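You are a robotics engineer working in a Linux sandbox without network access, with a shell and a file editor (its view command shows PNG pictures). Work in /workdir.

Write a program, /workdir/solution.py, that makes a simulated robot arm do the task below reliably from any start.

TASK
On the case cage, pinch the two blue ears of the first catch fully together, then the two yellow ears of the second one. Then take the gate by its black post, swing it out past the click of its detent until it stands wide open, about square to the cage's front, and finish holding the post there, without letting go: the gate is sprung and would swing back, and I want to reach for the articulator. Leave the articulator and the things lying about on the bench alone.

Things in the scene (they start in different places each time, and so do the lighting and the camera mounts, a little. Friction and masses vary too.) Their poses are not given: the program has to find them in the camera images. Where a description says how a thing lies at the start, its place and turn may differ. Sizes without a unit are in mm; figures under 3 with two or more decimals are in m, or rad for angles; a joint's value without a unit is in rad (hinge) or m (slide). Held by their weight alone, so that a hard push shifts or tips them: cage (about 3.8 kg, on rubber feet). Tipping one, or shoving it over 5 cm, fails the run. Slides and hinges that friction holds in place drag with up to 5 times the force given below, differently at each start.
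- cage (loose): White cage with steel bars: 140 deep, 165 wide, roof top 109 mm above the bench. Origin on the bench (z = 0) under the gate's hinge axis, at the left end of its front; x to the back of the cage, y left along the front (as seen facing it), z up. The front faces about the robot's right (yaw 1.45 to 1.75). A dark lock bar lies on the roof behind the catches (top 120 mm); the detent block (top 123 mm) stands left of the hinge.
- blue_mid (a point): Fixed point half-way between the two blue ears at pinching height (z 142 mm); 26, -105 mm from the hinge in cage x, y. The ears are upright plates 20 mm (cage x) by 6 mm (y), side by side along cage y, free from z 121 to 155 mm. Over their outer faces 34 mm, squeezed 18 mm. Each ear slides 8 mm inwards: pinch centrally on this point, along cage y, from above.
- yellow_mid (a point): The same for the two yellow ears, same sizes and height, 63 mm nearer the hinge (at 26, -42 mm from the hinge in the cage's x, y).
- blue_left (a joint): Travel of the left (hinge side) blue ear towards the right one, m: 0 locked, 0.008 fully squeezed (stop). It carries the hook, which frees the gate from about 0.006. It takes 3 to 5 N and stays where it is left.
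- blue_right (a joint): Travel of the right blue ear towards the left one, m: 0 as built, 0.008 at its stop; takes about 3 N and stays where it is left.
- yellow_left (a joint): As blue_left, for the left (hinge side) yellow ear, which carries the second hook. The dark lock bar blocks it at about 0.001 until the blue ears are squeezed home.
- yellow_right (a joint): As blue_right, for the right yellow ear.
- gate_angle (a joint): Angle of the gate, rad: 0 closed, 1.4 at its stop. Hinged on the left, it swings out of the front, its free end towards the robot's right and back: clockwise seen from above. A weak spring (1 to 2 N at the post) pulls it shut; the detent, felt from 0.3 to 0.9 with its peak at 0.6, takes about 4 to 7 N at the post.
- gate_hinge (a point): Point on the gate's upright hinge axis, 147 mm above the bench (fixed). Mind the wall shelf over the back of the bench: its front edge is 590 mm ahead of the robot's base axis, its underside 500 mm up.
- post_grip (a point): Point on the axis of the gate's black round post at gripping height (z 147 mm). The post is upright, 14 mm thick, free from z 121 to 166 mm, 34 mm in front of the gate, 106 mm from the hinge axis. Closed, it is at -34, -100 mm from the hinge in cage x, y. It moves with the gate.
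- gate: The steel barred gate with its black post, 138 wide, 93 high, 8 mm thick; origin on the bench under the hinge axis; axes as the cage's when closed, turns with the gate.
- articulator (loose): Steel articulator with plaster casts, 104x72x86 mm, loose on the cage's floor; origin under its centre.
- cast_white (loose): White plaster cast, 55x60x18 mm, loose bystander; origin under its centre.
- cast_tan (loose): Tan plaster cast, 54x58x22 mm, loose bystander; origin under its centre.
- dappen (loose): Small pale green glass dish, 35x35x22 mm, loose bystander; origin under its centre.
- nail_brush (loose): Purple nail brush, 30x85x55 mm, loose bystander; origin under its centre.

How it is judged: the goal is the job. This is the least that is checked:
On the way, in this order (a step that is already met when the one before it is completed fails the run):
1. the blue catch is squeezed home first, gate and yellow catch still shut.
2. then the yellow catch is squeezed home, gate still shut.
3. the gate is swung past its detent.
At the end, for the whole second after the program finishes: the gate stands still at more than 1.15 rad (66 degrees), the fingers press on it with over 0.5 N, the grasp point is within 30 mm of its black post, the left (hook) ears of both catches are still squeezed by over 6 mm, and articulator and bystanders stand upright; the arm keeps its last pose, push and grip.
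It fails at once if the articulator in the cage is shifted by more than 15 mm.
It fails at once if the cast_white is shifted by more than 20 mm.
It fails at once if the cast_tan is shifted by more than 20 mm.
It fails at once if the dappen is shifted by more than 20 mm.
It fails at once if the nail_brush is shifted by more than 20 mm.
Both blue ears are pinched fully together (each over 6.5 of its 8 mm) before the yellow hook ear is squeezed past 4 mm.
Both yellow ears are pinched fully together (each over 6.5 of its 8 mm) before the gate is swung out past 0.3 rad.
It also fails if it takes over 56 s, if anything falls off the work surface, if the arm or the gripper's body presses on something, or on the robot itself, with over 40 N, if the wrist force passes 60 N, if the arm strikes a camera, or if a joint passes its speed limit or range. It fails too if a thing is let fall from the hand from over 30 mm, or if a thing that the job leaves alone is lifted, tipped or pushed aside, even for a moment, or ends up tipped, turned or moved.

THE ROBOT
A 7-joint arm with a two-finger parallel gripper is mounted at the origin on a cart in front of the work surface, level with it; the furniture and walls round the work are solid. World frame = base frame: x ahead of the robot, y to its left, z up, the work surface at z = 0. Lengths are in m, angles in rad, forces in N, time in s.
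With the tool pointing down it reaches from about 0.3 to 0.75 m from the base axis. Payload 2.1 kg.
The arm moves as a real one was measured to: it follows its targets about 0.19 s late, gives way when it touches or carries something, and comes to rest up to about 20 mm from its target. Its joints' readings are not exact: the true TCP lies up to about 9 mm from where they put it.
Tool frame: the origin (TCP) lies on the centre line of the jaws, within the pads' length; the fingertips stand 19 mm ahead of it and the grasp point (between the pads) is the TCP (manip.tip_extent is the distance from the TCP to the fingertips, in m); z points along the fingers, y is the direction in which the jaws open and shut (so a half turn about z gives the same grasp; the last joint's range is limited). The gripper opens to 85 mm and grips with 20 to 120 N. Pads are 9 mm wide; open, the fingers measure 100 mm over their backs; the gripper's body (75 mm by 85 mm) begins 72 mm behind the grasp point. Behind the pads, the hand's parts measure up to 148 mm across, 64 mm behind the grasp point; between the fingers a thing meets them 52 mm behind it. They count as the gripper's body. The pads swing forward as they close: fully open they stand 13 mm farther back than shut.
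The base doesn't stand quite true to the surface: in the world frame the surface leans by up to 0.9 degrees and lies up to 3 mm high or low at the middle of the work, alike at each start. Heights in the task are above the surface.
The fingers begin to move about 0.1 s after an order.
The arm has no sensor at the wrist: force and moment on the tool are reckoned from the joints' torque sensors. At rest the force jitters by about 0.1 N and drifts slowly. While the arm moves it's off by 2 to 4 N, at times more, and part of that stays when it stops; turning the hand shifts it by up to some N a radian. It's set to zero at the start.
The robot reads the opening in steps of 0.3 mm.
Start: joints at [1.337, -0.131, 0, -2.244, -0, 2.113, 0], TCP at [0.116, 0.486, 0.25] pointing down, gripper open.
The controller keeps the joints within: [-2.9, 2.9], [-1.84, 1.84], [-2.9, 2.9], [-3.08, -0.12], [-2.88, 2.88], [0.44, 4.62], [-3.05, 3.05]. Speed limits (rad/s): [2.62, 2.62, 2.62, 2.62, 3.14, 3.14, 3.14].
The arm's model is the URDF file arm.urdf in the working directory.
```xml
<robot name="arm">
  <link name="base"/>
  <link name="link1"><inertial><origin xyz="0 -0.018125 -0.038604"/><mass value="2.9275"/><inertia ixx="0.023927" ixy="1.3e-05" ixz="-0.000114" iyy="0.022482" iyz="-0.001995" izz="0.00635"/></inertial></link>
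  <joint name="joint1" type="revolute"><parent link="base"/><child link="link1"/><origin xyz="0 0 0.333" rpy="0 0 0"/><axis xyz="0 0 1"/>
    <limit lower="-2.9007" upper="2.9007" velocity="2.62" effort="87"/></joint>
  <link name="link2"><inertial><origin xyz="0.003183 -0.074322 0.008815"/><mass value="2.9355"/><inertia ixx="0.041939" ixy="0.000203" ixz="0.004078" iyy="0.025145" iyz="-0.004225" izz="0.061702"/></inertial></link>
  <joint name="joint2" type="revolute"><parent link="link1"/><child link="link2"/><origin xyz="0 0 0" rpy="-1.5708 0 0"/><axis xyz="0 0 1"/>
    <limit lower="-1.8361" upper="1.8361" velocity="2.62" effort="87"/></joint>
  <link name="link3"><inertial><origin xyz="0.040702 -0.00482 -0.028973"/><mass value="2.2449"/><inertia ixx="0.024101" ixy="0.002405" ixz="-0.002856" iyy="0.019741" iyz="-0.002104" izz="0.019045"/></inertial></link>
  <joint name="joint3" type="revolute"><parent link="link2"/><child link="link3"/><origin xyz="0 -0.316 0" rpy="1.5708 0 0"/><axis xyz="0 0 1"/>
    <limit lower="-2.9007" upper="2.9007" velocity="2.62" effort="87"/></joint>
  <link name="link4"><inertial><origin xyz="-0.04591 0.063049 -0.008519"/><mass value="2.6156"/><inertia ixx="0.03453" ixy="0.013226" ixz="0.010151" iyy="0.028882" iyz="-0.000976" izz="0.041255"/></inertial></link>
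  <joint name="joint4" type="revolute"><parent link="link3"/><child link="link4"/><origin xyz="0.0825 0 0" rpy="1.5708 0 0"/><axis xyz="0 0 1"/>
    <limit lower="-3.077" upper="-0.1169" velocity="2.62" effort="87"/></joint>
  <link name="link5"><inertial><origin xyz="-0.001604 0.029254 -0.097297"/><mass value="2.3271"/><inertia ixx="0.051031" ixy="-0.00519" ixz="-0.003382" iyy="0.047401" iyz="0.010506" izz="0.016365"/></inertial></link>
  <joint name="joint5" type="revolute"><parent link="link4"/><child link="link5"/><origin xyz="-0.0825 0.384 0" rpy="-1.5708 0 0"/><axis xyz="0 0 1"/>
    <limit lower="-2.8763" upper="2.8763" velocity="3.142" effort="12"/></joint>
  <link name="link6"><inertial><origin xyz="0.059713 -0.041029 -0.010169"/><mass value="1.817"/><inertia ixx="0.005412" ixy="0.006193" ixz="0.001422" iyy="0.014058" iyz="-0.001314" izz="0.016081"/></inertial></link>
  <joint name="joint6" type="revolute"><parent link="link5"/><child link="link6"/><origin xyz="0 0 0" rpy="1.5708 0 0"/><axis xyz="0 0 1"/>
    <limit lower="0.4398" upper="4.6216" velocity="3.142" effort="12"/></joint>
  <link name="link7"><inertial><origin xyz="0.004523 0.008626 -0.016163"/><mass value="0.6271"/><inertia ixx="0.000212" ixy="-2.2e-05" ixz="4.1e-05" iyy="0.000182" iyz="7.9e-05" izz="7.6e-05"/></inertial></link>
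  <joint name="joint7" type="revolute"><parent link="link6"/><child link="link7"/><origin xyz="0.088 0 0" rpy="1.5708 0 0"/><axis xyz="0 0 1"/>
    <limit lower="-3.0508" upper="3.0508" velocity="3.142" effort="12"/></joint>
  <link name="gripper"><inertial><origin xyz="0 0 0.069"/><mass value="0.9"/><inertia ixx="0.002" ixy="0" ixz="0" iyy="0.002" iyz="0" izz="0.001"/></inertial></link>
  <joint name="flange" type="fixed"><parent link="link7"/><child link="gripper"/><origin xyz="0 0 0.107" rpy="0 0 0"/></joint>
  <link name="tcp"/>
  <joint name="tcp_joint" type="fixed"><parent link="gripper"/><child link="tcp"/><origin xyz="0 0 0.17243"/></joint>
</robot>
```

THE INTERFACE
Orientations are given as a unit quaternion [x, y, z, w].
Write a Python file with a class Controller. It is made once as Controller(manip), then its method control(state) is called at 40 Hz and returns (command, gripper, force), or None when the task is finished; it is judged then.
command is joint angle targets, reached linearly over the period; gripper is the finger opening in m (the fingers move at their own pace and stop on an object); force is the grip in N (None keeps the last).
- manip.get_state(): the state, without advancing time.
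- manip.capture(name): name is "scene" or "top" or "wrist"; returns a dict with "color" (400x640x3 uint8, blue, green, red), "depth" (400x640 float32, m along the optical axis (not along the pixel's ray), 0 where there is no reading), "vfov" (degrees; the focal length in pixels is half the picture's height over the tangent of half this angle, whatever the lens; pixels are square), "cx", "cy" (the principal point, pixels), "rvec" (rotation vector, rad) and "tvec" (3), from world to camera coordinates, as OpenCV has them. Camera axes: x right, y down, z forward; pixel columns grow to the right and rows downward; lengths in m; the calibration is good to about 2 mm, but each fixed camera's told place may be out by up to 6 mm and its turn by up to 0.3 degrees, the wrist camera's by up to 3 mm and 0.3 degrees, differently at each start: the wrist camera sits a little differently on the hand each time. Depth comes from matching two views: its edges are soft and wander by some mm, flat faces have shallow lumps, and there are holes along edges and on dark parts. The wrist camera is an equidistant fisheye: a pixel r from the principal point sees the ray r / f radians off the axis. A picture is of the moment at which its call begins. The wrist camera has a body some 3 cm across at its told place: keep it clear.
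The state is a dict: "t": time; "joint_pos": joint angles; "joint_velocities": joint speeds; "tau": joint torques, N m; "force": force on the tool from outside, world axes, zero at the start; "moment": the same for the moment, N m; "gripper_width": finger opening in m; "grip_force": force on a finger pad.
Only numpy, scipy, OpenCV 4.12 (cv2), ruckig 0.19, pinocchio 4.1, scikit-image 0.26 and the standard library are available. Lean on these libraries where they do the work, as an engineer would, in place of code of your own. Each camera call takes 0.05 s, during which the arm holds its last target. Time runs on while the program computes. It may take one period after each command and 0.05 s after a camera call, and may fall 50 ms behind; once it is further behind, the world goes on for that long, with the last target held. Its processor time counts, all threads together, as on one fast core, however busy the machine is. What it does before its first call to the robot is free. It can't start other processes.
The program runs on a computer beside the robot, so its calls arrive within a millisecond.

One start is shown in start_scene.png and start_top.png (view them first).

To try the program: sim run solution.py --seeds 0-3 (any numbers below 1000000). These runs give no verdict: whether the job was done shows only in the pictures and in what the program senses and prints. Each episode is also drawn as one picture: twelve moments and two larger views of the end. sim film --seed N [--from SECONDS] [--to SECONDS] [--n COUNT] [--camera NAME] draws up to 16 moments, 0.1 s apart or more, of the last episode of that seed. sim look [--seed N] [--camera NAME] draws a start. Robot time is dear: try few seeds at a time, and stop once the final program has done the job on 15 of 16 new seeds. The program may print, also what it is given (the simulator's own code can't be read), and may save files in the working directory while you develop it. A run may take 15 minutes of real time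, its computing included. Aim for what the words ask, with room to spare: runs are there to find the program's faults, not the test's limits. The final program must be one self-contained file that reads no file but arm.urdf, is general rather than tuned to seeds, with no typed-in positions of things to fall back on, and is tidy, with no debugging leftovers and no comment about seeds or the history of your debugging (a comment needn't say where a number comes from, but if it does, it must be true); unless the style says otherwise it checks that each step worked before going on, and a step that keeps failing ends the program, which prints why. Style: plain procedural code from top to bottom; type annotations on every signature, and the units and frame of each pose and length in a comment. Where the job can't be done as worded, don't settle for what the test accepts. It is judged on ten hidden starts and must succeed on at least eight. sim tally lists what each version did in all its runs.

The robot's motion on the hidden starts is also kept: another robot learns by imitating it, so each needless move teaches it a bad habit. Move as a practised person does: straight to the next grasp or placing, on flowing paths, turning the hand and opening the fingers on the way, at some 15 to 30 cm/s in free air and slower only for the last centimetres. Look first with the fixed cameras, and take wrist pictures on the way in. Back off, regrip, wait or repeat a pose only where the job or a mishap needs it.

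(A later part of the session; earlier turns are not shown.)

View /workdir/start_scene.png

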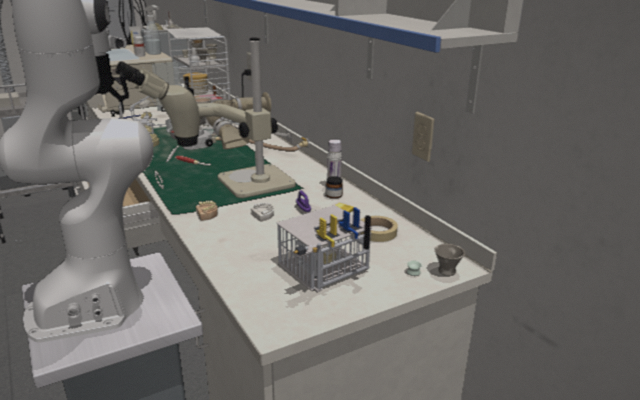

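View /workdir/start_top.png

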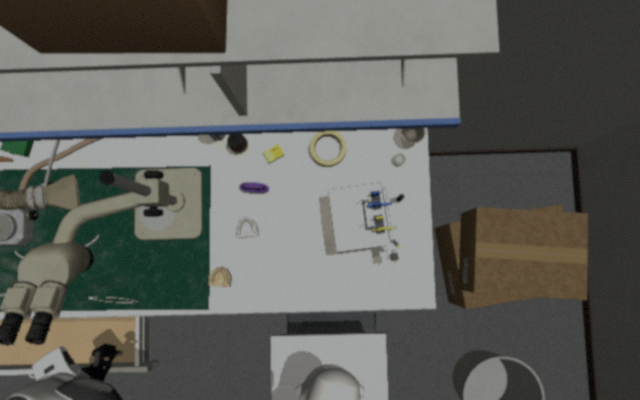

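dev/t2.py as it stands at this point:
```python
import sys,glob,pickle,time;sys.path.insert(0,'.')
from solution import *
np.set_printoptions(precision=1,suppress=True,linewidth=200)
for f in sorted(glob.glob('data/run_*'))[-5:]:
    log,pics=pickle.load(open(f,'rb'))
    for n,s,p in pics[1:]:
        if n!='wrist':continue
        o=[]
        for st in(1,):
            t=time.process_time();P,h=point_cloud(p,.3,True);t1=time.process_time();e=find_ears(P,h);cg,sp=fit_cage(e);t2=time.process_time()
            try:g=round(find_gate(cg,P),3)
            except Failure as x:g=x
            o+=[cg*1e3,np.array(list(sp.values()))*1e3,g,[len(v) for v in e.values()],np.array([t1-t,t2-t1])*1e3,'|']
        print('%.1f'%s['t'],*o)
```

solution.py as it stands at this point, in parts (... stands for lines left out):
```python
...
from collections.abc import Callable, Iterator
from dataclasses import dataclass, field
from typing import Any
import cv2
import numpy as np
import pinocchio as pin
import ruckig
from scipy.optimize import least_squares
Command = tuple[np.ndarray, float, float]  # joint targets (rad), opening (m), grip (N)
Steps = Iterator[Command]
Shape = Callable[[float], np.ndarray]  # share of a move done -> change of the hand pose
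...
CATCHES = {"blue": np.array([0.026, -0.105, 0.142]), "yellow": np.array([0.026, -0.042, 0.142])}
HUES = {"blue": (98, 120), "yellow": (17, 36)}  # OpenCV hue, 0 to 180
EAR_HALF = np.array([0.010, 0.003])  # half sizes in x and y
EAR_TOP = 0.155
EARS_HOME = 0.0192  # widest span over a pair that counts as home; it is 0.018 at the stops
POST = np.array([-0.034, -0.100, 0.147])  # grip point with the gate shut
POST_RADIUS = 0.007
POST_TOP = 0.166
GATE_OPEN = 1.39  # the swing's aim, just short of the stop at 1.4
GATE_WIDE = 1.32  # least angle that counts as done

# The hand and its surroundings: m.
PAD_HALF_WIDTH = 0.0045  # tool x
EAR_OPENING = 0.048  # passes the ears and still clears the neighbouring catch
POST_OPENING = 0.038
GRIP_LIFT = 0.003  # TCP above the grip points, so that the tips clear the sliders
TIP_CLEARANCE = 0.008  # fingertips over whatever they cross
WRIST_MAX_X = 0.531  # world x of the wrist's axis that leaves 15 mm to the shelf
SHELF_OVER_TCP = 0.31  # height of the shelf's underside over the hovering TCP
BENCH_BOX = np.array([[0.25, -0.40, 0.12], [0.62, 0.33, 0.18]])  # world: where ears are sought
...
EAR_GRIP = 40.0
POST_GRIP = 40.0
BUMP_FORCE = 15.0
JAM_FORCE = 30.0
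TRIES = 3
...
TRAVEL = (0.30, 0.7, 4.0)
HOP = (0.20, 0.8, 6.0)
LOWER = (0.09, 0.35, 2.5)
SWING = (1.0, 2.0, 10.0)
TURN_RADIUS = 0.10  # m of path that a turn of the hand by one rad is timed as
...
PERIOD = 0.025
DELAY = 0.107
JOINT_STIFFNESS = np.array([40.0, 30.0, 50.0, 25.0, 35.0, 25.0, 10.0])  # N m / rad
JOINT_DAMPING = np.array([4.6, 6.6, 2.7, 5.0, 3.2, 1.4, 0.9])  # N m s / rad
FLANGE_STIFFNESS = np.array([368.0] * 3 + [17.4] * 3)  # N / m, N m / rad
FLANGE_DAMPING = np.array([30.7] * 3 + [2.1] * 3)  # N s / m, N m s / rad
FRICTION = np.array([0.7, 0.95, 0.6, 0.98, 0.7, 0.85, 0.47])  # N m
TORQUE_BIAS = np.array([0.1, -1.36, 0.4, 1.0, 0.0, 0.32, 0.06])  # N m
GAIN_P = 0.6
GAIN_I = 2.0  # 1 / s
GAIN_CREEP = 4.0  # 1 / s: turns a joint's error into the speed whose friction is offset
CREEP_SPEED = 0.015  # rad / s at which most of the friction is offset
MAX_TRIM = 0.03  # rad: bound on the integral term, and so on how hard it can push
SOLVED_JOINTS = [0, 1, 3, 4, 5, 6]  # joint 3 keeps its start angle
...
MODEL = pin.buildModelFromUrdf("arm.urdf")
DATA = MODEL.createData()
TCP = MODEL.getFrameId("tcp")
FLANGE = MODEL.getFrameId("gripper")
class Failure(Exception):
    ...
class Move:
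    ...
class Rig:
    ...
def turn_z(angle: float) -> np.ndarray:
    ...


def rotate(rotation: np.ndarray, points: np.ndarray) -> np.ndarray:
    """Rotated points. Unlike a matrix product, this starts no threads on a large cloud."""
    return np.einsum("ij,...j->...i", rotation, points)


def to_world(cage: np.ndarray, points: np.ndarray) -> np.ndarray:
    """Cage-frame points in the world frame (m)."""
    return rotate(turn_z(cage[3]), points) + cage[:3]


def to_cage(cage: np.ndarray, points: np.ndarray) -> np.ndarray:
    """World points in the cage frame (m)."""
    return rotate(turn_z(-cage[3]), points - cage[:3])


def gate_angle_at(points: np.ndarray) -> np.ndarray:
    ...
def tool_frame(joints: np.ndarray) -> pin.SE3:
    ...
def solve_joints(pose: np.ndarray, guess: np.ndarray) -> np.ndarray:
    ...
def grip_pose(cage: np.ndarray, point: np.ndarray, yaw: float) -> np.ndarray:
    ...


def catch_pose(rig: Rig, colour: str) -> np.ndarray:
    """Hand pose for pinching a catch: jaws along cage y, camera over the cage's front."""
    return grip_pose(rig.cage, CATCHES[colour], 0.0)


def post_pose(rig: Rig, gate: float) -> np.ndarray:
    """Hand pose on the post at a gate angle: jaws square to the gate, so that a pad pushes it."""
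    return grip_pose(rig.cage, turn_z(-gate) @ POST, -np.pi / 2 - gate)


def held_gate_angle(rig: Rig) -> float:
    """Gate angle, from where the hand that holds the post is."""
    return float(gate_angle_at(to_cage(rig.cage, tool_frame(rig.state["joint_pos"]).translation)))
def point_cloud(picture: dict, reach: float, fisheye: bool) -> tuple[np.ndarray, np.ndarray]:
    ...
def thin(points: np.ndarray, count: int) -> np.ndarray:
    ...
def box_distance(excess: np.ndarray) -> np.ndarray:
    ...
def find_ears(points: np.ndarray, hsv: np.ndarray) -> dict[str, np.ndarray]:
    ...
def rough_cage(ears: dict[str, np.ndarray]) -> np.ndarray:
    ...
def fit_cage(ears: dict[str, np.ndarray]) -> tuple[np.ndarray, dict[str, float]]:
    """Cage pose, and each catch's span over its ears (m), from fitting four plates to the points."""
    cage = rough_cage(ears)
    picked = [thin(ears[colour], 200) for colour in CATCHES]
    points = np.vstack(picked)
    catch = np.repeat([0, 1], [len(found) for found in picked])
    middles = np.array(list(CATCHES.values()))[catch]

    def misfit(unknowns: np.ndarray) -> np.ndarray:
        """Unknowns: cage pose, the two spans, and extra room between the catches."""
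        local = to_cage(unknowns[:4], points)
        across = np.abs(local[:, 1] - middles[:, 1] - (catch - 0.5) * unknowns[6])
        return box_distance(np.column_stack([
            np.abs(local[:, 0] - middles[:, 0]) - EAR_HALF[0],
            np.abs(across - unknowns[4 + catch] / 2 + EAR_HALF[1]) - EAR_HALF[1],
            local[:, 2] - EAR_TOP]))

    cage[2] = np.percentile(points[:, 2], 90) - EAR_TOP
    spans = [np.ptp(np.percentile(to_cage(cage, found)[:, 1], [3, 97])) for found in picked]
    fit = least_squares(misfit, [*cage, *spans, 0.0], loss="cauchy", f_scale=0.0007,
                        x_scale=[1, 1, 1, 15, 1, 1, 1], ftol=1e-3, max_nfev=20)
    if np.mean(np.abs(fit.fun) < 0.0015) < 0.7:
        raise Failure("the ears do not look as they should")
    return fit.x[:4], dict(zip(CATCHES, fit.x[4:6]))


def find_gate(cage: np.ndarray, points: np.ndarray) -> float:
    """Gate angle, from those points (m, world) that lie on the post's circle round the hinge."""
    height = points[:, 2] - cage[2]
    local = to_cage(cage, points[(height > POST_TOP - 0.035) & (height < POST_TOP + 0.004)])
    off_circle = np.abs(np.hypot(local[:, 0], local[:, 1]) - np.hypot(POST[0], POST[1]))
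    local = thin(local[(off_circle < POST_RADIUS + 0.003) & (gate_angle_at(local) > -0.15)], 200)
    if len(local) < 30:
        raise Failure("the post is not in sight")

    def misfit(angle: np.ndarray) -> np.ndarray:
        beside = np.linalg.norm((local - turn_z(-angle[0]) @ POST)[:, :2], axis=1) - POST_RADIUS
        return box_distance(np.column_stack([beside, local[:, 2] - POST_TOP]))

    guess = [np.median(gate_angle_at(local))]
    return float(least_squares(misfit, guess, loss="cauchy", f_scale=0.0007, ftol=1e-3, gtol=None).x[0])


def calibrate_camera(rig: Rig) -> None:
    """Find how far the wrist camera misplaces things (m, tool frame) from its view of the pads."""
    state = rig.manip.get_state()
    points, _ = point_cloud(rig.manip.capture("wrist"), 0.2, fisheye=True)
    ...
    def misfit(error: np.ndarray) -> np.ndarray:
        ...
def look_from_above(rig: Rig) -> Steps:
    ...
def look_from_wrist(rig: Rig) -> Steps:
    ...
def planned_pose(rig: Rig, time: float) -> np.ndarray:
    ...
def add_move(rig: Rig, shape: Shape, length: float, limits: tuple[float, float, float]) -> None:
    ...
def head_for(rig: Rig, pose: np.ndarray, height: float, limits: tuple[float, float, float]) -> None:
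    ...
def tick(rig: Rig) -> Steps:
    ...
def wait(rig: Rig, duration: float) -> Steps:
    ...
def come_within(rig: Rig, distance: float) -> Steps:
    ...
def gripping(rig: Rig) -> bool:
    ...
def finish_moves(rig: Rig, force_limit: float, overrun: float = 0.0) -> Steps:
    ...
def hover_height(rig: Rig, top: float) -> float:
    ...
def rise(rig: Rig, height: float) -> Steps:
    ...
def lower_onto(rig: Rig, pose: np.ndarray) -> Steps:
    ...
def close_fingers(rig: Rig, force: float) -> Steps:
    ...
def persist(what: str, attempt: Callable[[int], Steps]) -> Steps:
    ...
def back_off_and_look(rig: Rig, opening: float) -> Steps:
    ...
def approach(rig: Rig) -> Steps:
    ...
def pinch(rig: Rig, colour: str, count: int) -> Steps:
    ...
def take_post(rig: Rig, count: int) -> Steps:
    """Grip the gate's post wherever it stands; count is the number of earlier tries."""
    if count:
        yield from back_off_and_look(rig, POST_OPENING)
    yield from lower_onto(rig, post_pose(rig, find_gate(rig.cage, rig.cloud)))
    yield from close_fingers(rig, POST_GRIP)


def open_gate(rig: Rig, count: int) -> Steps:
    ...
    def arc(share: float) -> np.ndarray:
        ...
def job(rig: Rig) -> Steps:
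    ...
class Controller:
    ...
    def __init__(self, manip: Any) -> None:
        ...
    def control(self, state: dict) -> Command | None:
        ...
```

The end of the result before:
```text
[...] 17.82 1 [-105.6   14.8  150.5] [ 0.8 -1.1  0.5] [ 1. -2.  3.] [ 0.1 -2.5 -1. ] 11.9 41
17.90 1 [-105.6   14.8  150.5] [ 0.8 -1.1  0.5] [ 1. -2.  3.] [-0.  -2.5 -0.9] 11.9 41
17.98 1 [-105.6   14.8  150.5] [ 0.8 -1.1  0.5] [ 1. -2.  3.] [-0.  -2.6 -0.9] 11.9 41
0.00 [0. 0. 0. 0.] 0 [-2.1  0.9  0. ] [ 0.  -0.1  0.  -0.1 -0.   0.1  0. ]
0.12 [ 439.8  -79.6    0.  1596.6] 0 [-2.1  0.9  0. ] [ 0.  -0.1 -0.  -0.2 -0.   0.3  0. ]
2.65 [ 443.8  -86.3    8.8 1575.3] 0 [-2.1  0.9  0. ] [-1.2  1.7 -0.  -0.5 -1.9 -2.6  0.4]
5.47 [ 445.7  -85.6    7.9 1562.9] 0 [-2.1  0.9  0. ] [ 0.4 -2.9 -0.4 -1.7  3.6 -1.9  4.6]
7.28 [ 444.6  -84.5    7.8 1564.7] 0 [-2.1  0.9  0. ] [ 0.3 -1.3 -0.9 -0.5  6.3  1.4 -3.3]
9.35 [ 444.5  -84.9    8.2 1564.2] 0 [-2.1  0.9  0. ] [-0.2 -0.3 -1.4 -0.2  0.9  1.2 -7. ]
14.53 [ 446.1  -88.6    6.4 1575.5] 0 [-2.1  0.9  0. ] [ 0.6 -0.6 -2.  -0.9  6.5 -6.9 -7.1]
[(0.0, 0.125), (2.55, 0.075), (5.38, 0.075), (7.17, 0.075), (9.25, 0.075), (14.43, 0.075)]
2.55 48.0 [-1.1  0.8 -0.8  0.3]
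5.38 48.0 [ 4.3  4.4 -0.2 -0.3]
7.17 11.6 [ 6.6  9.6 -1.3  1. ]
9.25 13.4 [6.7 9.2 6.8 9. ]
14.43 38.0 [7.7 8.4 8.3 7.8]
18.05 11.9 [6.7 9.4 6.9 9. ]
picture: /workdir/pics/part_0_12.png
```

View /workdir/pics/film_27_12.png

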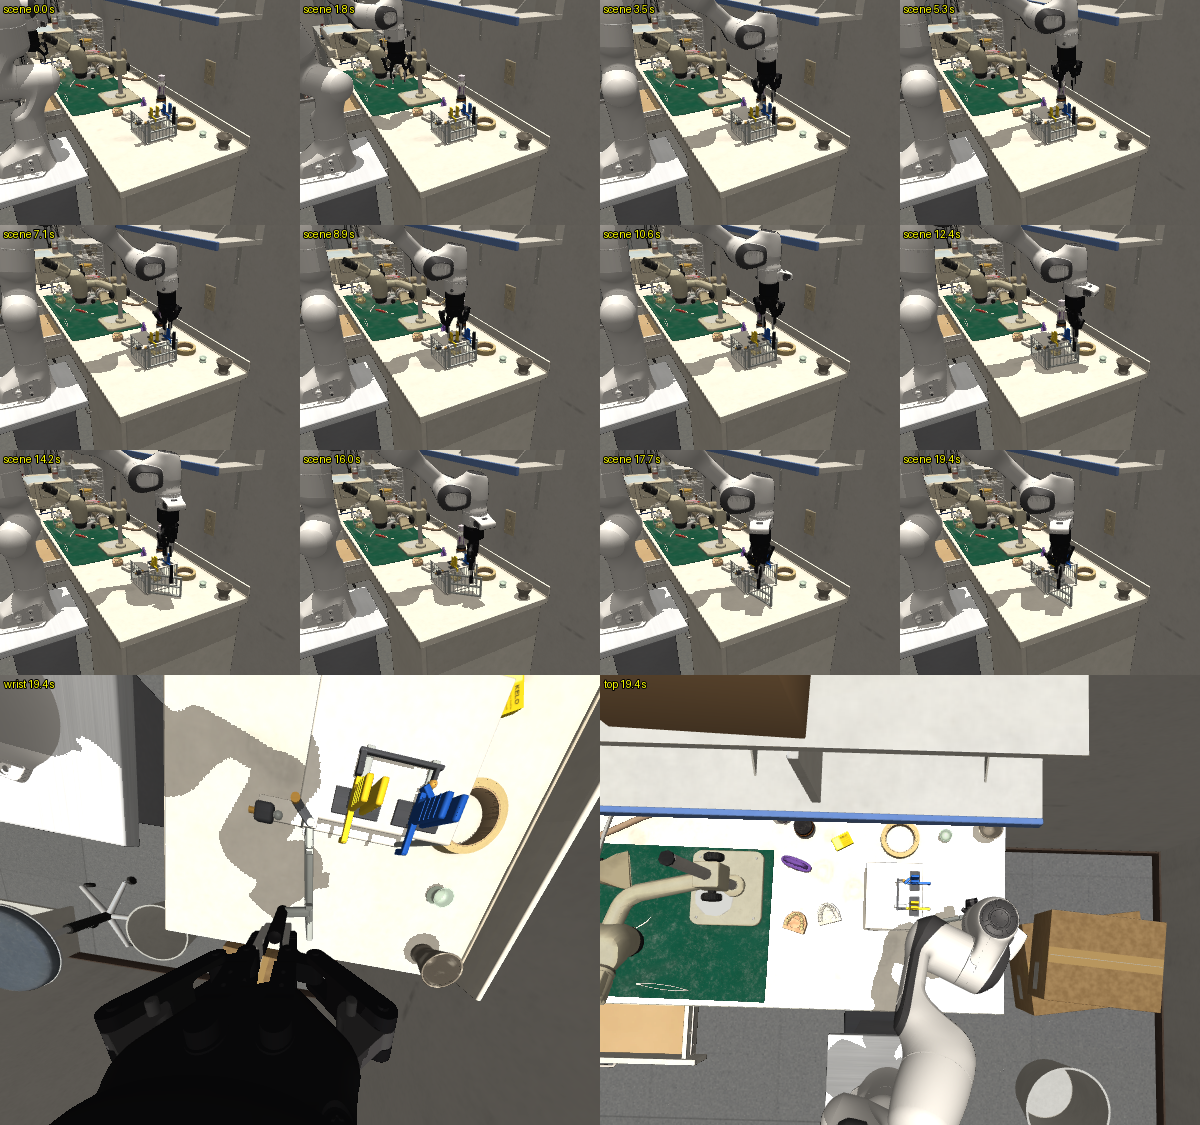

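```bash
cd /workdir; python3 - <<'E'
s=open('solution.py').read()
def rep(a,b):
    global s
    assert s.count(a)==1,a
    s=s.replace(a,b)
rep('''def find_gate(cage: np.ndarray, points: np.ndarray) -> float:
    """Gate angle, from those points (m, world) that lie on the post's circle round the hinge."""''','''def find_post(cage: np.ndarray, points: np.ndarray) -> np.ndarray:
    """The post's grip point (m, cage frame), from the world points on its circle round the hinge."""''')
rep('''    def misfit(angle: np.ndarray) -> np.ndarray:
        beside = np.linalg.norm((local - turn_z(-angle[0]) @ POST)[:, :2], axis=1) - POST_RADIUS
''','''    def misfit(axis: np.ndarray) -> np.ndarray:
        beside = np.linalg.norm(local[:, :2] - axis, axis=1) - POST_RADIUS
''')
rep('''    guess = [np.median(gate_angle_at(local))]
    return float(least_squares(misfit, guess, loss="cauchy", f_scale=0.0007, ftol=1e-3, gtol=None).x[0])
''','''    guess = turn_z(-np.median(gate_angle_at(local))) @ POST
    fit = least_squares(misfit, guess[:2], loss="cauchy", f_scale=DEPTH_NOISE, ftol=1e-3)
    return np.array([*fit.x, POST[2]])
''')
s=s.replace("f_scale=0.0007","f_scale=DEPTH_NOISE")
rep("# The hand and its surroundings: m.\n","# The hand and its surroundings: m.\nDEPTH_NOISE = 0.0007  # of the wrist camera, close up\n")
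rep('''def post_pose(rig: Rig, gate: float) -> np.ndarray:
    """Hand pose on the post at a gate angle: jaws square to the gate, so that a pad pushes it."""
    return grip_pose(rig.cage, turn_z(-gate) @ POST, -np.pi / 2 - gate)''','''def post_pose(rig: Rig, post: np.ndarray) -> np.ndarray:
    """Hand pose on the post (m, cage frame): jaws square to the gate, so that a pad pushes it."""
    return grip_pose(rig.cage, post, -np.pi / 2 - float(gate_angle_at(post)))''')
rep("find_gate(rig.cage","find_post(rig.cage")
rep('''def to_world(cage: np.ndarray, points: np.ndarray) -> np.ndarray:
    """Cage-frame points in the world frame (m)."""''','''def to_world(cage: np.ndarray, points: np.ndarray) -> np.ndarray:
    """Cage-frame points (m) in the world frame."""''')
rep('"""World points in the cage frame (m)."""','"""World points (m) in the cage frame."""')
open('solution.py','w').write(s)
E
sed -i 's/cs\[0\]/cs[1]/' dev/summ.py; sed -i 's/g=round(find_gate(cg,P),3)/g=find_post(cg,P)*1e3/' dev/t2.py; python3 dev/t2.py; cat solution.py dev/tail.py > dev/logged.py; sim run dev/logged.py --seeds 10-13;python3 dev/summ.py 4; cat solution.py
```

```text
2.5 [ 450.8  -84.7    6.3 1774.3] [34.1 34.2] [ -33.4 -100.2  147. ] [834, 634] [18.3 13. ] |
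4.5 [ 450.2  -83.1    5.4 1770.6] [17.4 34.6] [ -34.  -100.4  147. ] [981, 1260] [36.5 16.3] |
6.7 [ 450.2  -83.8    5.4 1774.2] [18.3 18.1] [ -34.1 -100.2  147. ] [1385, 989] [19.  15.9] |
11.9 [ 451.1  -86.8    4.7 1774.3] [18.1 18.2] [-105.2   13.3  147. ] [1513, 1697] [14.5 11.6] |
3.0 [ 377.8 -196.7    6.5 1173. ] [34.1 34.7] [-35.1 -99.9 147. ] [938, 731] [13.4 13.6] |
4.7 [ 377.6 -195.9    5.4 1170.8] [17.4 34.4] [-34.1 -99.7 147. ] [919, 1379] [15.6 13.4] |
6.8 [ 377.3 -195.9    5.8 1172.1] [18.1 18.1] [ -34.4 -100.2  147. ] [1409, 990] [ 9.3 11.8] |
11.9 [ 376.8 -191.5    4.9 1166.1] [17.8 18.2] [-105.6   14.3  147. ] [1398, 1525] [12.6  8. ] |
3.1 [ 369.8 -228.2    6.9 1200.8] [33.7 34.4] [ -34.6 -100.2  147. ] [925, 720] [ 8.9 12.7] |
4.8 [ 369.5 -227.8    5.4 1198.4] [18.2 34.3] [ -33.8 -100.3  147. ] [894, 1343] [10.3 12. ] |
6.9 [ 369.1 -227.7    6.1 1197.3] [17.7 18.1] [ -33.9 -100.4  147. ] [1403, 989] [11.3 14.4] |
12.0 [ 366.3 -229.9    4.6 1199.6] [18.4 18.2] [-104.7   14.7  147. ] [720, 1353] [12.4 12.2] |
3.0 [ 369.8 -205.4    7.2 1383.4] [34.2 33.5] [-34.4 -99.4 147. ] [626, 488] [ 9.5 11.1] |
4.7 [ 368.8 -204.     5.9 1368.9] [17.9 34.4] [ -33.6 -100.2  147. ] [937, 1344] [10.7  8.5] |
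6.7 [ 368.3 -204.5    6.7 1371.8] [17.9 18.1] [ -34.2 -100.3  147. ] [1373, 975] [9.1 9.6] |
11.8 [ 361.5 -202.1    4.2 1365.8] [18.1 18.2] [-105.2   13.5  147. ] [1393, 1481] [11.1  9. ] |
2.5 [ 444.6  -88.5    8.8 1575.3] [28.5 34.4] [ -33.4 -101.3  147. ] [946, 681] [ 8.1 18. ] |
5.4 [ 446.6  -87.7    7.9 1562.9] [25.3 34.4] [ -33.8 -100.1  147. ] [571, 594] [ 9.  10.8] |
7.2 [ 445.4  -86.6    7.8 1564.7] [17.1 34.3] [ -33.8 -100.4  147. ] [905, 1334] [292.3   9.6] |
9.2 [ 445.3  -87.     8.2 1564.2] [17.9 18.6] [ -34.  -100.3  147. ] [1423, 990] [15.8  9.8] |
14.4 [ 444.2  -87.3    6.3 1575.5] [17.9 17.9] [-93.6 -48.5 147. ] [711, 654] [7.7 9.9] |
18.1 [ 443.5  -85.5    6.1 1572.1] [17.9 18. ] [-104.4   13.8  147. ] [1400, 1508] [15.  13.9] |
seed 10: ran (13.25 s, 0.28 s of it while the program computed)
  peaks (forces smoothed over 0.04 s; joint_speed as a share of its limit): {'wrist_N': 9.86, 'joint_speed': 0.61}
  printed:
    Done: holding the gate open at 79 degrees.
    data/run_1799219947025.pkl
seed 11: ran (13.87 s, 0.85 s of it while the program computed)
  peaks (forces smoothed over 0.04 s; joint_speed as a share of its limit): {'wrist_N': 8.28, 'joint_speed': 0.61}
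  printed:
    Done: holding the gate open at 79 degrees.
    data/run_1799219947191.pkl
seed 12: ran (13.12 s, 0.42 s of it while the program computed)
  peaks (forces smoothed over 0.04 s; joint_speed as a share of its limit): {'wrist_N': 6.56, 'joint_speed': 0.6}
  printed:
    Done: holding the gate open at 79 degrees.
    data/run_1799219933420.pkl
seed 13: ran (12.6 s, 0.15 s of it while the program computed)
  peaks (forces smoothed over 0.04 s; joint_speed as a share of its limit): {'wrist_N': 9.9, 'joint_speed': 0.6}
  printed:
    Done: holding the gate open at 79 degrees.
    data/run_1799219943880.pkl
seed 10 drawn, picture: /workdir/pics/film_31_10.png
seed 11 drawn, picture: /workdir/pics/film_31_11.png
seed 12 drawn, picture: /workdir/pics/film_31_12.png
seed 13 drawn, picture: /workdir/pics/film_31_13.png
4 run
933420 T11.5 cage [ 444.5  -84.8    8.1 1563.5] maxerr 4.2 at grips [-0.  -0.6 -0.3] [0.3 0.3 0.3] [0.5 0.2 0.5] shelf gap 13
    spans [18.2 17.8] end travel [7.9 8.  8.  7.8] cage moved [ 1.1 -0.2 -2.1] post x in pad -0.0 w 11.9 F 42 ang 1.374 endmove 0.00 gaps [0.125, 0.075, 0.075, 0.2, 0.075, 0.083]
943880 T11.2 cage [ 423.7  -53.2    7.4 1685.2] maxerr 3.5 at grips [-0.4 -1.2 -0.5] [ 0.3 -0.   0. ] [0.4 0.6 0.4] shelf gap 18
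    spans [18.  18.2] end travel [8.1 8.1 7.8 7.9] cage moved [-1.2 -0.2 -1.7] post x in pad -0.3 w 11.9 F 42 ang 1.378 endmove 0.01 gaps [0.125, 0.075, 0.117, 0.075, 0.083, 0.075]
947025 T11.8 cage [ 394.4 -181.3    3.4 1513.9] maxerr 3.7 at grips [-0.1 -0.4 -0.4] [0.4 0.  0. ] [0.5 0.4 0.5] shelf gap 43
    spans [18.  17.7] end travel [8.  8.  7.8 7.8] cage moved [-1.9  0.2 -2.9] post x in pad -0.3 w 12.2 F 41 ang 1.377 endmove 0.00 gaps [0.333, 0.075, 0.075, 0.142]
947191 T12.4 cage [ 378.4 -225.3    2.9 1446.8] maxerr 8.6 at grips [-0.2 -0.  -1. ] [0.4 0.  0.1] [0.5 0.3 0.5] shelf gap 58
    spans [18.3 18.2] end travel [7.8 7.5 7.8 8. ] cage moved [-1.2 -0.3 -2.1] post x in pad -0.5 w 12.2 F 41 ang 1.376 endmove 0.01 gaps [0.733, 0.083, 0.075, 0.092, 0.075, 0.075, 0.075, 0.092]
"""Pinch the cage's blue and yellow catches, then swing its gate open and hold it.

Units are m, rad, N and s throughout.
World frame: the robot's base, x ahead, y left, z up.
Cage frame: on the bench under the hinge, x to the cage's back, y left, z up.
Tool frame: at the TCP, z along the fingers, y across the jaws.
A "cage pose" is [x, y, z, yaw] of the cage frame in the world.
A "hand pose" is [x, y, z, yaw, tilt_x, tilt_y] in the world: the TCP, the heading of
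the tool's x axis, and the rotation vector that tilts the tool from straight down.
"""
from collections.abc import Callable, Iterator
from dataclasses import dataclass, field
from typing import Any

import cv2
import numpy as np
import pinocchio as pin
import ruckig
from scipy.optimize import least_squares

Command = tuple[np.ndarray, float, float]  # joint targets (rad), opening (m), grip (N)
Steps = Iterator[Command]
Shape = Callable[[float], np.ndarray]  # share of a move done -> change of the hand pose

# The cage: m and rad, cage frame.
CATCHES = {"blue": np.array([0.026, -0.105, 0.142]), "yellow": np.array([0.026, -0.042, 0.142])}
HUES = {"blue": (98, 120), "yellow": (17, 36)}  # OpenCV hue, 0 to 180
EAR_HALF = np.array([0.010, 0.003])  # half sizes in x and y
EAR_TOP = 0.155
EARS_HOME = 0.0192  # widest span over a pair that counts as home; it is 0.018 at the stops
POST = np.array([-0.034, -0.100, 0.147])  # grip point with the gate shut
POST_RADIUS = 0.007
POST_TOP = 0.166
GATE_OPEN = 1.39  # the swing's aim, just short of the stop at 1.4
GATE_WIDE = 1.32  # least angle that counts as done

# The hand and its surroundings: m.
DEPTH_NOISE = 0.0007  # of the wrist camera, close up
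PAD_HALF_WIDTH = 0.0045  # tool x
EAR_OPENING = 0.048  # passes the ears and still clears the neighbouring catch
POST_OPENING = 0.038
GRIP_LIFT = 0.003  # TCP above the grip points, so that the tips clear the sliders
TIP_CLEARANCE = 0.008  # fingertips over whatever they cross
WRIST_MAX_X = 0.531  # world x of the wrist's axis that leaves 15 mm to the shelf
SHELF_OVER_TCP = 0.31  # height of the shelf's underside over the hovering TCP
BENCH_BOX = np.array([[0.25, -0.40, 0.12], [0.62, 0.33, 0.18]])  # world: where ears are sought

# Forces: N.
EAR_GRIP = 40.0
POST_GRIP = 40.0
BUMP_FORCE = 15.0
JAM_FORCE = 30.0
TRIES = 3

# Limits of a move: speed, acceleration and jerk, in m or rad and s.
TRAVEL = (0.30, 0.7, 4.0)
HOP = (0.20, 0.8, 6.0)
LOWER = (0.09, 0.35, 2.5)
SWING = (1.0, 2.0, 10.0)
TURN_RADIUS = 0.10  # m of path that a turn of the hand by one rad is timed as

# The arm follows its targets like a delayed spring and damper with dry joint friction.
PERIOD = 0.025
DELAY = 0.107
JOINT_STIFFNESS = np.array([40.0, 30.0, 50.0, 25.0, 35.0, 25.0, 10.0])  # N m / rad
JOINT_DAMPING = np.array([4.6, 6.6, 2.7, 5.0, 3.2, 1.4, 0.9])  # N m s / rad
FLANGE_STIFFNESS = np.array([368.0] * 3 + [17.4] * 3)  # N / m, N m / rad
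FLANGE_DAMPING = np.array([30.7] * 3 + [2.1] * 3)  # N s / m, N m s / rad
FRICTION = np.array([0.7, 0.95, 0.6, 0.98, 0.7, 0.85, 0.47])  # N m
TORQUE_BIAS = np.array([0.1, -1.36, 0.4, 1.0, 0.0, 0.32, 0.06])  # N m
GAIN_P = 0.6
GAIN_I = 2.0  # 1 / s
GAIN_CREEP = 4.0  # 1 / s: turns a joint's error into the speed whose friction is offset
CREEP_SPEED = 0.015  # rad / s at which most of the friction is offset
MAX_TRIM = 0.03  # rad: bound on the integral term, and so on how hard it can push
SOLVED_JOINTS = [0, 1, 3, 4, 5, 6]  # joint 3 keeps its start angle

cv2.setNumThreads(1)
MODEL = pin.buildModelFromUrdf("arm.urdf")
DATA = MODEL.createData()
TCP = MODEL.getFrameId("tcp")
FLANGE = MODEL.getFrameId("gripper")


class Failure(Exception):
    """A step did not work; the message says why."""


@dataclass
class Move:
    """One jerk-limited stroke. Strokes that overlap in time add up to a flowing path."""
    start: float
    profile: ruckig.Trajectory  # share done, 0 to 1, over time
    shape: Shape


@dataclass
class Rig:
    """What the program knows about the robot and the cage."""
    manip: Any
    state: dict
    origin: np.ndarray  # hand pose before the first move
    joints: np.ndarray  # planned joint angles
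    opening: float  # ordered
    grip: float = EAR_GRIP
    holding: bool = False  # the fingers are on something, so the arm must yield
    moves: list[Move] = field(default_factory=list)
    trim: np.ndarray = field(default_factory=lambda: np.zeros(7))  # integral term, rad
    camera_error: np.ndarray = field(default_factory=lambda: np.zeros(3))  # m, tool frame
    cage: np.ndarray = field(default_factory=lambda: np.zeros(4))  # cage pose
    cloud: np.ndarray = field(default_factory=lambda: np.zeros((0, 3)))  # m, world: last wrist view
    spans: dict[str, float] = field(default_factory=dict)  # m over each catch's ears, as last seen


# ---------------------------------------------------------------- geometry

def turn_z(angle: float) -> np.ndarray:
    """Rotation matrix about the upright axis."""
    return pin.rpy.rpyToMatrix(0.0, 0.0, angle)


def rotate(rotation: np.ndarray, points: np.ndarray) -> np.ndarray:
    """Rotated points. Unlike a matrix product, this starts no threads on a large cloud."""
    return np.einsum("ij,...j->...i", rotation, points)


def to_world(cage: np.ndarray, points: np.ndarray) -> np.ndarray:
    """Cage-frame points (m) in the world frame."""
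    return rotate(turn_z(cage[3]), points) + cage[:3]


def to_cage(cage: np.ndarray, points: np.ndarray) -> np.ndarray:
    """World points (m) in the cage frame."""
    return rotate(turn_z(-cage[3]), points - cage[:3])


def gate_angle_at(points: np.ndarray) -> np.ndarray:
    """Gate angle that would put the post at these cage-frame points (m)."""
    return np.angle((POST[0] + 1j * POST[1]) / (points[..., 0] + 1j * points[..., 1]))


def tool_frame(joints: np.ndarray) -> pin.SE3:
    """The tool frame in the world."""
    pin.framesForwardKinematics(MODEL, DATA, joints)
    return DATA.oMf[TCP].copy()


def solve_joints(pose: np.ndarray, guess: np.ndarray) -> np.ndarray:
    """Joint angles for a hand pose, by Newton steps from a nearby guess."""
    rotation = pin.exp3(np.array([pose[4], pose[5], 0.0])) @ pin.rpy.rpyToMatrix(np.pi, 0.0, pose[3])
    joints = guess.copy()
    for _ in range(3):
        tool = tool_frame(joints)
        error = np.concatenate([pose[:3] - tool.translation, pin.log3(rotation @ tool.rotation.T)])
        jacobian = pin.computeFrameJacobian(MODEL, DATA, joints, TCP, pin.LOCAL_WORLD_ALIGNED)
        joints[SOLVED_JOINTS] += np.linalg.solve(jacobian[:, SOLVED_JOINTS], error)
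    return joints


def grip_pose(cage: np.ndarray, point: np.ndarray, yaw: float) -> np.ndarray:
    """Hand pose on a cage-frame point (m), with the tool's x axis at yaw in the cage frame.

    Near the shelf the wrist leans towards cage +y, no further than it has to.
    """
    position = to_world(cage, point + [0.0, 0.0, GRIP_LIFT])
    lean = max(0.0, position[0] - WRIST_MAX_X) / (SHELF_OVER_TCP * max(np.sin(cage[3]), 0.5))
    return np.array([*position, cage[3] + yaw, -lean * np.cos(cage[3]), -lean * np.sin(cage[3])])


def catch_pose(rig: Rig, colour: str) -> np.ndarray:
    """Hand pose for pinching a catch: jaws along cage y, camera over the cage's front."""
    return grip_pose(rig.cage, CATCHES[colour], 0.0)


def post_pose(rig: Rig, post: np.ndarray) -> np.ndarray:
    """Hand pose on the post (m, cage frame): jaws square to the gate, so that a pad pushes it."""
    return grip_pose(rig.cage, post, -np.pi / 2 - float(gate_angle_at(post)))


def held_gate_angle(rig: Rig) -> float:
    """Gate angle, from where the hand that holds the post is."""
    return float(gate_angle_at(to_cage(rig.cage, tool_frame(rig.state["joint_pos"]).translation)))


# ---------------------------------------------------------------- seeing

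def point_cloud(picture: dict, reach: float, fisheye: bool) -> tuple[np.ndarray, np.ndarray]:
    """World points (m) and HSV colours of the pixels whose depth is under reach (m)."""
    depth = picture["depth"]
    rows, columns = np.nonzero((depth > 0) & (depth < reach))
    focal = depth.shape[0] / 2 / np.tan(np.radians(picture["vfov"]) / 2)
    x, y = (columns - picture["cx"]) / focal, (rows - picture["cy"]) / focal
    z = depth[rows, columns]
    spread = z
    if fisheye:
        off_axis = np.maximum(np.hypot(x, y), 1e-9)
        spread = z * np.tan(off_axis) / off_axis
    rotation = cv2.Rodrigues(picture["rvec"])[0]
    points = rotate(rotation.T, np.column_stack([x * spread, y * spread, z]) - picture["tvec"])
    return points, cv2.cvtColor(picture["color"], cv2.COLOR_BGR2HSV)[rows, columns]


def thin(points: np.ndarray, count: int) -> np.ndarray:
    """About count of the points, evenly picked."""
    return points[::max(1, len(points) // count)]


def box_distance(excess: np.ndarray) -> np.ndarray:
    """Signed distance (m) to a solid, from how far each point lies beyond each of its faces."""
    return np.linalg.norm(np.maximum(excess, 0.0), axis=1) + np.minimum(excess.max(axis=1), 0.0)


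def find_ears(points: np.ndarray, hsv: np.ndarray) -> dict[str, np.ndarray]:
    """World points (m) on the upper part of each catch's ears."""
    chroma = hsv[:, 1] / 255 * hsv[:, 2]
    vivid = np.flatnonzero((hsv[:, 1] > 80) & (chroma > 18))
    vivid = vivid[((points[vivid] > BENCH_BOX[0]) & (points[vivid] < BENCH_BOX[1])).all(axis=1)]
    ears = {}
    for colour, (low, high) in HUES.items():
        found = points[vivid[(hsv[vivid, 0] >= low) & (hsv[vivid, 0] <= high)]]
        if len(found) >= 10:
            found = found[np.linalg.norm(found - np.median(found, axis=0), axis=1) < 0.05]
        if len(found) < 10:
            raise Failure(f"the {colour} ears are not in sight")
        ears[colour] = found[found[:, 2] > np.percentile(found[:, 2], 90) - 0.022]
    return ears


def rough_cage(ears: dict[str, np.ndarray]) -> np.ndarray:
    """Cage pose at z = 0, good to some mm, from the middles of the two catches."""
    blue, yellow = (np.percentile(ears[colour], [10, 90], axis=0).mean(axis=0) for colour in CATCHES)
    along = (yellow - blue)[:2]
    if abs(np.linalg.norm(along) - np.linalg.norm(CATCHES["yellow"] - CATCHES["blue"])) > 0.015:
        raise Failure("the blue and yellow things in sight are not spaced like the catches")
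    yaw = np.arctan2(-along[0], along[1])
    origin = (blue + yellow - turn_z(yaw) @ (CATCHES["blue"] + CATCHES["yellow"])) / 2
    return np.array([origin[0], origin[1], 0.0, yaw])


def fit_cage(ears: dict[str, np.ndarray]) -> tuple[np.ndarray, dict[str, float]]:
    """Cage pose, and each catch's span over its ears (m), from fitting four plates to the points."""
    cage = rough_cage(ears)
    picked = [thin(ears[colour], 200) for colour in CATCHES]
    points = np.vstack(picked)
    catch = np.repeat([0, 1], [len(found) for found in picked])
    middles = np.array(list(CATCHES.values()))[catch]

    def misfit(unknowns: np.ndarray) -> np.ndarray:
        """Unknowns: cage pose, the two spans, and extra room between the catches."""
        local = to_cage(unknowns[:4], points)
        across = np.abs(local[:, 1] - middles[:, 1] - (catch - 0.5) * unknowns[6])
        return box_distance(np.column_stack([
            np.abs(local[:, 0] - middles[:, 0]) - EAR_HALF[0],
            np.abs(across - unknowns[4 + catch] / 2 + EAR_HALF[1]) - EAR_HALF[1],
            local[:, 2] - EAR_TOP]))

    cage[2] = np.percentile(points[:, 2], 90) - EAR_TOP
    spans = [np.ptp(np.percentile(to_cage(cage, found)[:, 1], [3, 97])) for found in picked]
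    fit = least_squares(misfit, [*cage, *spans, 0.0], loss="cauchy", f_scale=DEPTH_NOISE,
                        x_scale=[1, 1, 1, 15, 1, 1, 1], ftol=1e-3, max_nfev=20)
    if np.mean(np.abs(fit.fun) < 0.0015) < 0.7:
        raise Failure("the ears do not look as they should")
    return fit.x[:4], dict(zip(CATCHES, fit.x[4:6]))


def find_post(cage: np.ndarray, points: np.ndarray) -> np.ndarray:
    """The post's grip point (m, cage frame), from the world points on its circle round the hinge."""
    height = points[:, 2] - cage[2]
    local = to_cage(cage, points[(height > POST_TOP - 0.035) & (height < POST_TOP + 0.004)])
    off_circle = np.abs(np.hypot(local[:, 0], local[:, 1]) - np.hypot(POST[0], POST[1]))
    local = thin(local[(off_circle < POST_RADIUS + 0.003) & (gate_angle_at(local) > -0.15)], 200)
    if len(local) < 30:
        raise Failure("the post is not in sight")

    def misfit(axis: np.ndarray) -> np.ndarray:
        beside = np.linalg.norm(local[:, :2] - axis, axis=1) - POST_RADIUS
        return box_distance(np.column_stack([beside, local[:, 2] - POST_TOP]))

    guess = turn_z(-np.median(gate_angle_at(local))) @ POST
    fit = least_squares(misfit, guess[:2], loss="cauchy", f_scale=DEPTH_NOISE, ftol=1e-3)
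    return np.array([*fit.x, POST[2]])


def calibrate_camera(rig: Rig) -> None:
    """Find how far the wrist camera misplaces things (m, tool frame) from its view of the pads."""
    state = rig.manip.get_state()
    points, _ = point_cloud(rig.manip.capture("wrist"), 0.2, fisheye=True)
    tool = tool_frame(state["joint_pos"])
    local = rotate(tool.rotation.T, points - tool.translation)
    half = state["gripper_width"] / 2
    local = local[(np.abs(local[:, 2] + 0.008) < 0.007) & (np.abs(local[:, 0]) < 0.009)
                  & (np.abs(np.abs(local[:, 1]) - half) < 0.007)]
    if len(local) < 60:
        raise Failure("the wrist camera does not see the pads")

    def misfit(error: np.ndarray) -> np.ndarray:
        return box_distance(np.column_stack([-PAD_HALF_WIDTH - (local[:, 0] - error[0]),
                                             half - np.abs(local[:, 1] - error[1])]))

    rig.camera_error[:2] = least_squares(misfit, np.zeros(2), loss="cauchy", f_scale=DEPTH_NOISE).x


def look_from_above(rig: Rig) -> Steps:
    """Find the cage roughly with the fixed top camera."""
    picture = rig.manip.capture("top")
    yield from tick(rig)
    rig.cage = rough_cage(find_ears(*point_cloud(picture, 1.5, fisheye=False)))
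    yield from tick(rig)


def look_from_wrist(rig: Rig) -> Steps:
    """Find the cage and its ears exactly, spreading the work so that the arm keeps moving."""
    shift = tool_frame(rig.state["joint_pos"]).rotation @ rig.camera_error
    picture = rig.manip.capture("wrist")
    yield from tick(rig)
    points, hsv = point_cloud(picture, 0.3, fisheye=True)
    rig.cloud = points - shift
    yield from tick(rig)
    rig.cage, rig.spans = fit_cage(find_ears(rig.cloud, hsv))


# ---------------------------------------------------------------- moving

def planned_pose(rig: Rig, time: float) -> np.ndarray:
    """Hand pose of the plan at a time; np.inf gives the pose where it ends."""
    pose = rig.origin.copy()
    for move in rig.moves:
        if time >= move.start + move.profile.duration:
            pose += move.shape(1.0)
        elif time > move.start:
            pose += move.shape(move.profile.at_time(time - move.start)[0][0])
    return pose


def add_move(rig: Rig, shape: Shape, length: float, limits: tuple[float, float, float]) -> None:
    """Start a stroke of the given length (m or rad) on top of those under way."""
    request = ruckig.InputParameter(1)
    request.current_position, request.target_position = [0.0], [1.0]
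    request.max_velocity, request.max_acceleration, request.max_jerk = (
        [limit / max(length, 1e-4)] for limit in limits)
    profile = ruckig.Trajectory(1)
    ruckig.Ruckig(1).calculate(request, profile)
    rig.moves.append(Move(rig.state["t"] + PERIOD, profile, shape))


def head_for(rig: Rig, pose: np.ndarray, height: float, limits: tuple[float, float, float]) -> None:
    """Start a straight stroke that makes the plan end at a hand pose, but at this world z (m)."""
    change = np.array([*pose[:2], height, *pose[3:]]) - planned_pose(rig, np.inf)
    length = max(np.linalg.norm(change[:3]), TURN_RADIUS * np.linalg.norm(change[3:]))
    add_move(rig, lambda share: share * change, length, limits)


def tick(rig: Rig) -> Steps:
    """Send one joint target that makes the soft, sticky arm follow the plan, DELAY late."""
    now = rig.state["t"]
    before, wanted, after, due = (solve_joints(planned_pose(rig, now + lead), rig.joints)
                                  for lead in (-PERIOD, 0.0, PERIOD, -DELAY))
    rig.joints = wanted
    speed = (after - before) / (2 * PERIOD)
    acceleration = (after - 2 * wanted + before) / PERIOD ** 2
    error = due - rig.state["joint_pos"]
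    creep = np.zeros(7)
    if not rig.holding:
        creep = GAIN_CREEP * error
        rig.trim = np.clip(rig.trim + GAIN_I * PERIOD * np.clip(error, -0.005, 0.005), -MAX_TRIM, MAX_TRIM)
    jacobian = pin.computeFrameJacobian(MODEL, DATA, wanted, FLANGE, pin.LOCAL_WORLD_ALIGNED)
    stiffness = np.diag(JOINT_STIFFNESS) + jacobian.T * FLANGE_STIFFNESS @ jacobian
    damping = np.diag(JOINT_DAMPING) + jacobian.T * FLANGE_DAMPING @ jacobian
    torque = (pin.crba(MODEL, DATA, wanted) @ acceleration + damping @ speed + TORQUE_BIAS
              + FRICTION * np.tanh((speed + creep) / CREEP_SPEED))
    yield wanted + np.linalg.solve(stiffness, torque) + GAIN_P * error + rig.trim, rig.opening, rig.grip


def wait(rig: Rig, duration: float) -> Steps:
    """Follow the plan for a while."""
    end = rig.state["t"] + duration
    while rig.state["t"] < end:
        yield from tick(rig)


def come_within(rig: Rig, distance: float) -> Steps:
    """Follow the plan until it is this near (m) to its end in world x and y."""
    while np.linalg.norm((planned_pose(rig, np.inf) - planned_pose(rig, rig.state["t"]))[:2]) > distance:
        yield from tick(rig)


def gripping(rig: Rig) -> bool:
    """Whether the pads press on something thin. Under load the opening reads some mm low."""
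    return 0.005 < rig.state["gripper_width"] < 0.021 and rig.state["grip_force"] > rig.grip / 4


def finish_moves(rig: Rig, force_limit: float, overrun: float = 0.0) -> Steps:
    """Follow the plan until `overrun` s after its end (before it, if negative).

    Halts if the force on the hand changes by force_limit (N) or a held thing is lost.
    """
    end = max(move.start + move.profile.duration for move in rig.moves) + DELAY + overrun
    force_before = rig.state["force"].copy()
    while rig.state["t"] < end:
        bumped = np.linalg.norm(rig.state["force"] - force_before) > force_limit
        if bumped or (rig.holding and not gripping(rig)):
            rig.origin, rig.moves = planned_pose(rig, rig.state["t"] - DELAY), []
            rig.origin[:3] = tool_frame(rig.state["joint_pos"]).translation
            raise Failure("the hand met too much resistance" if bumped else "the fingers lost their hold")
        yield from tick(rig)


def hover_height(rig: Rig, top: float) -> float:
    """World z (m) of the TCP at which the fingertips clear a height in the cage frame (m)."""
    return rig.cage[2] + top + rig.manip.tip_extent + TIP_CLEARANCE


def rise(rig: Rig, height: float) -> Steps:
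    """Lift the opening hand towards a world z (m); returns while it is still rising."""
    rig.holding = False
    head_for(rig, planned_pose(rig, np.inf), height, HOP)
    while planned_pose(rig, rig.state["t"])[2] < height - 0.022:
        yield from tick(rig)


def lower_onto(rig: Rig, pose: np.ndarray) -> Steps:
    """Cross over to a hand pose, bend the path down onto it, and check that the hand gets there."""
    head_for(rig, pose, planned_pose(rig, np.inf)[2], HOP)
    yield from come_within(rig, 0.020)
    head_for(rig, pose, pose[2], LOWER)
    yield from finish_moves(rig, BUMP_FORCE, overrun=-0.2)
    deadline = rig.state["t"] + 1.5
    while True:
        tool = tool_frame(rig.state["joint_pos"])
        miss = (pose[:3] - tool.translation) @ tool.rotation  # m, tool frame
        if (np.abs(miss) < [0.002, 0.003, 0.004]).all():
            return
        if rig.state["t"] > deadline:
            raise Failure(f"the hand stopped {1000 * np.linalg.norm(miss):.0f} mm from its grip")
        yield from tick(rig)


def close_fingers(rig: Rig, force: float) -> Steps:
    """Close the fingers with this force (N) until they stall, and check that they grip."""
    rig.opening, rig.grip, rig.holding = 0.0, force, True
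    widths = []
    yield from wait(rig, 0.2)
    while len(widths) < 4 or (widths[-4] - widths[-1] > 0.0002 and len(widths) < 80):
        yield from tick(rig)
        widths.append(rig.state["gripper_width"])
    if not gripping(rig):
        raise Failure(f"the fingers stopped at {1000 * widths[-1]:.0f} mm")


# ---------------------------------------------------------------- the job

def persist(what: str, attempt: Callable[[int], Steps]) -> Steps:
    """Run attempt(0), attempt(1), ... until one works, and give up after TRIES."""
    for count in range(TRIES):
        try:
            yield from attempt(count)
            return
        except Failure as failure:
            print(f"{what}, try {count + 1}: {failure}")
    raise Failure(f"{what} failed {TRIES} times")


def back_off_and_look(rig: Rig, opening: float) -> Steps:
    """After a mishap: let go, rise clear of everything and look at the cage anew."""
    rig.opening = opening
    yield from wait(rig, 0.3)
    yield from rise(rig, hover_height(rig, POST_TOP) + 0.03)
    yield from finish_moves(rig, np.inf)
    yield from look_from_wrist(rig)


def approach(rig: Rig) -> Steps:
    """Travel towards the blue catch, and correct the aim with a wrist picture on the way in."""
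    height = hover_height(rig, POST_TOP) + 0.015
    rig.opening = EAR_OPENING
    head_for(rig, catch_pose(rig, "blue"), height, TRAVEL)
    yield from come_within(rig, 0.07)
    yield from persist("looking at the cage", lambda count: look_from_wrist(rig))


def pinch(rig: Rig, colour: str, count: int) -> Steps:
    """Squeeze one catch home; count is the number of earlier tries."""
    if count:
        yield from back_off_and_look(rig, EAR_OPENING)
    yield from lower_onto(rig, catch_pose(rig, colour))
    yield from close_fingers(rig, EAR_GRIP * (1 + count / 2))
    rig.opening = EAR_OPENING
    yield from tick(rig)
    yield from look_from_wrist(rig)
    if rig.spans[colour] > EARS_HOME:
        raise Failure(f"the ears still span {1000 * rig.spans[colour]:.1f} mm")


def take_post(rig: Rig, count: int) -> Steps:
    """Grip the gate's post wherever it stands; count is the number of earlier tries."""
    if count:
        yield from back_off_and_look(rig, POST_OPENING)
    yield from lower_onto(rig, post_pose(rig, find_post(rig.cage, rig.cloud)))
    yield from close_fingers(rig, POST_GRIP)


def open_gate(rig: Rig, count: int) -> Steps:
    """Carry the post round the hinge, the hand turning with the gate, and stay there."""
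    if not gripping(rig):
        yield from take_post(rig, count)
    pose = planned_pose(rig, np.inf)
    sweep = GATE_OPEN - float(gate_angle_at(to_cage(rig.cage, pose[:3])))
    arm = pose[:3] - rig.cage[:3]  # m, world: from the hinge's foot to the TCP
    if count:
        sweep = max(sweep, GATE_OPEN - held_gate_angle(rig))

    def arc(share: float) -> np.ndarray:
        turned = turn_z(-share * sweep) - np.eye(3)
        return np.array([*(turned @ arm), -share * sweep, *(turned[:2, :2] @ pose[4:])])

    add_move(rig, arc, abs(sweep), SWING)
    yield from finish_moves(rig, JAM_FORCE, overrun=0.3)
    if held_gate_angle(rig) < GATE_WIDE:
        raise Failure(f"the gate stopped at {held_gate_angle(rig):.2f} rad")


def job(rig: Rig) -> Steps:
    """The whole task, from top to bottom."""
    try:
        calibrate_camera(rig)
        yield from persist("finding the cage", lambda count: look_from_above(rig))
        yield from approach(rig)
        yield from persist("pinching the blue catch", lambda count: pinch(rig, "blue", count))
        yield from rise(rig, hover_height(rig, EAR_TOP))
        yield from persist("pinching the yellow catch", lambda count: pinch(rig, "yellow", count))
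        rig.opening = POST_OPENING
        yield from rise(rig, hover_height(rig, POST_TOP))
        yield from persist("opening the gate", lambda count: open_gate(rig, count))
        print(f"Done: holding the gate open at {np.degrees(held_gate_angle(rig)):.0f} degrees.")
    except Failure as failure:
        print(f"Giving up: {failure}.")


class Controller:
    """Hands the robot's state to the job and the job's commands to the robot."""

    def __init__(self, manip: Any) -> None:
        state = manip.get_state()
        tool = tool_frame(state["joint_pos"])
        start = np.array([*tool.translation, np.arctan2(tool.rotation[1, 0], tool.rotation[0, 0]), 0.0, 0.0])
        self.rig = Rig(manip, state, start, state["joint_pos"].copy(), state["gripper_width"])
        self.steps = job(self.rig)

    def control(self, state: dict) -> Command | None:
        self.rig.state = state
        return next(self.steps, None)
```

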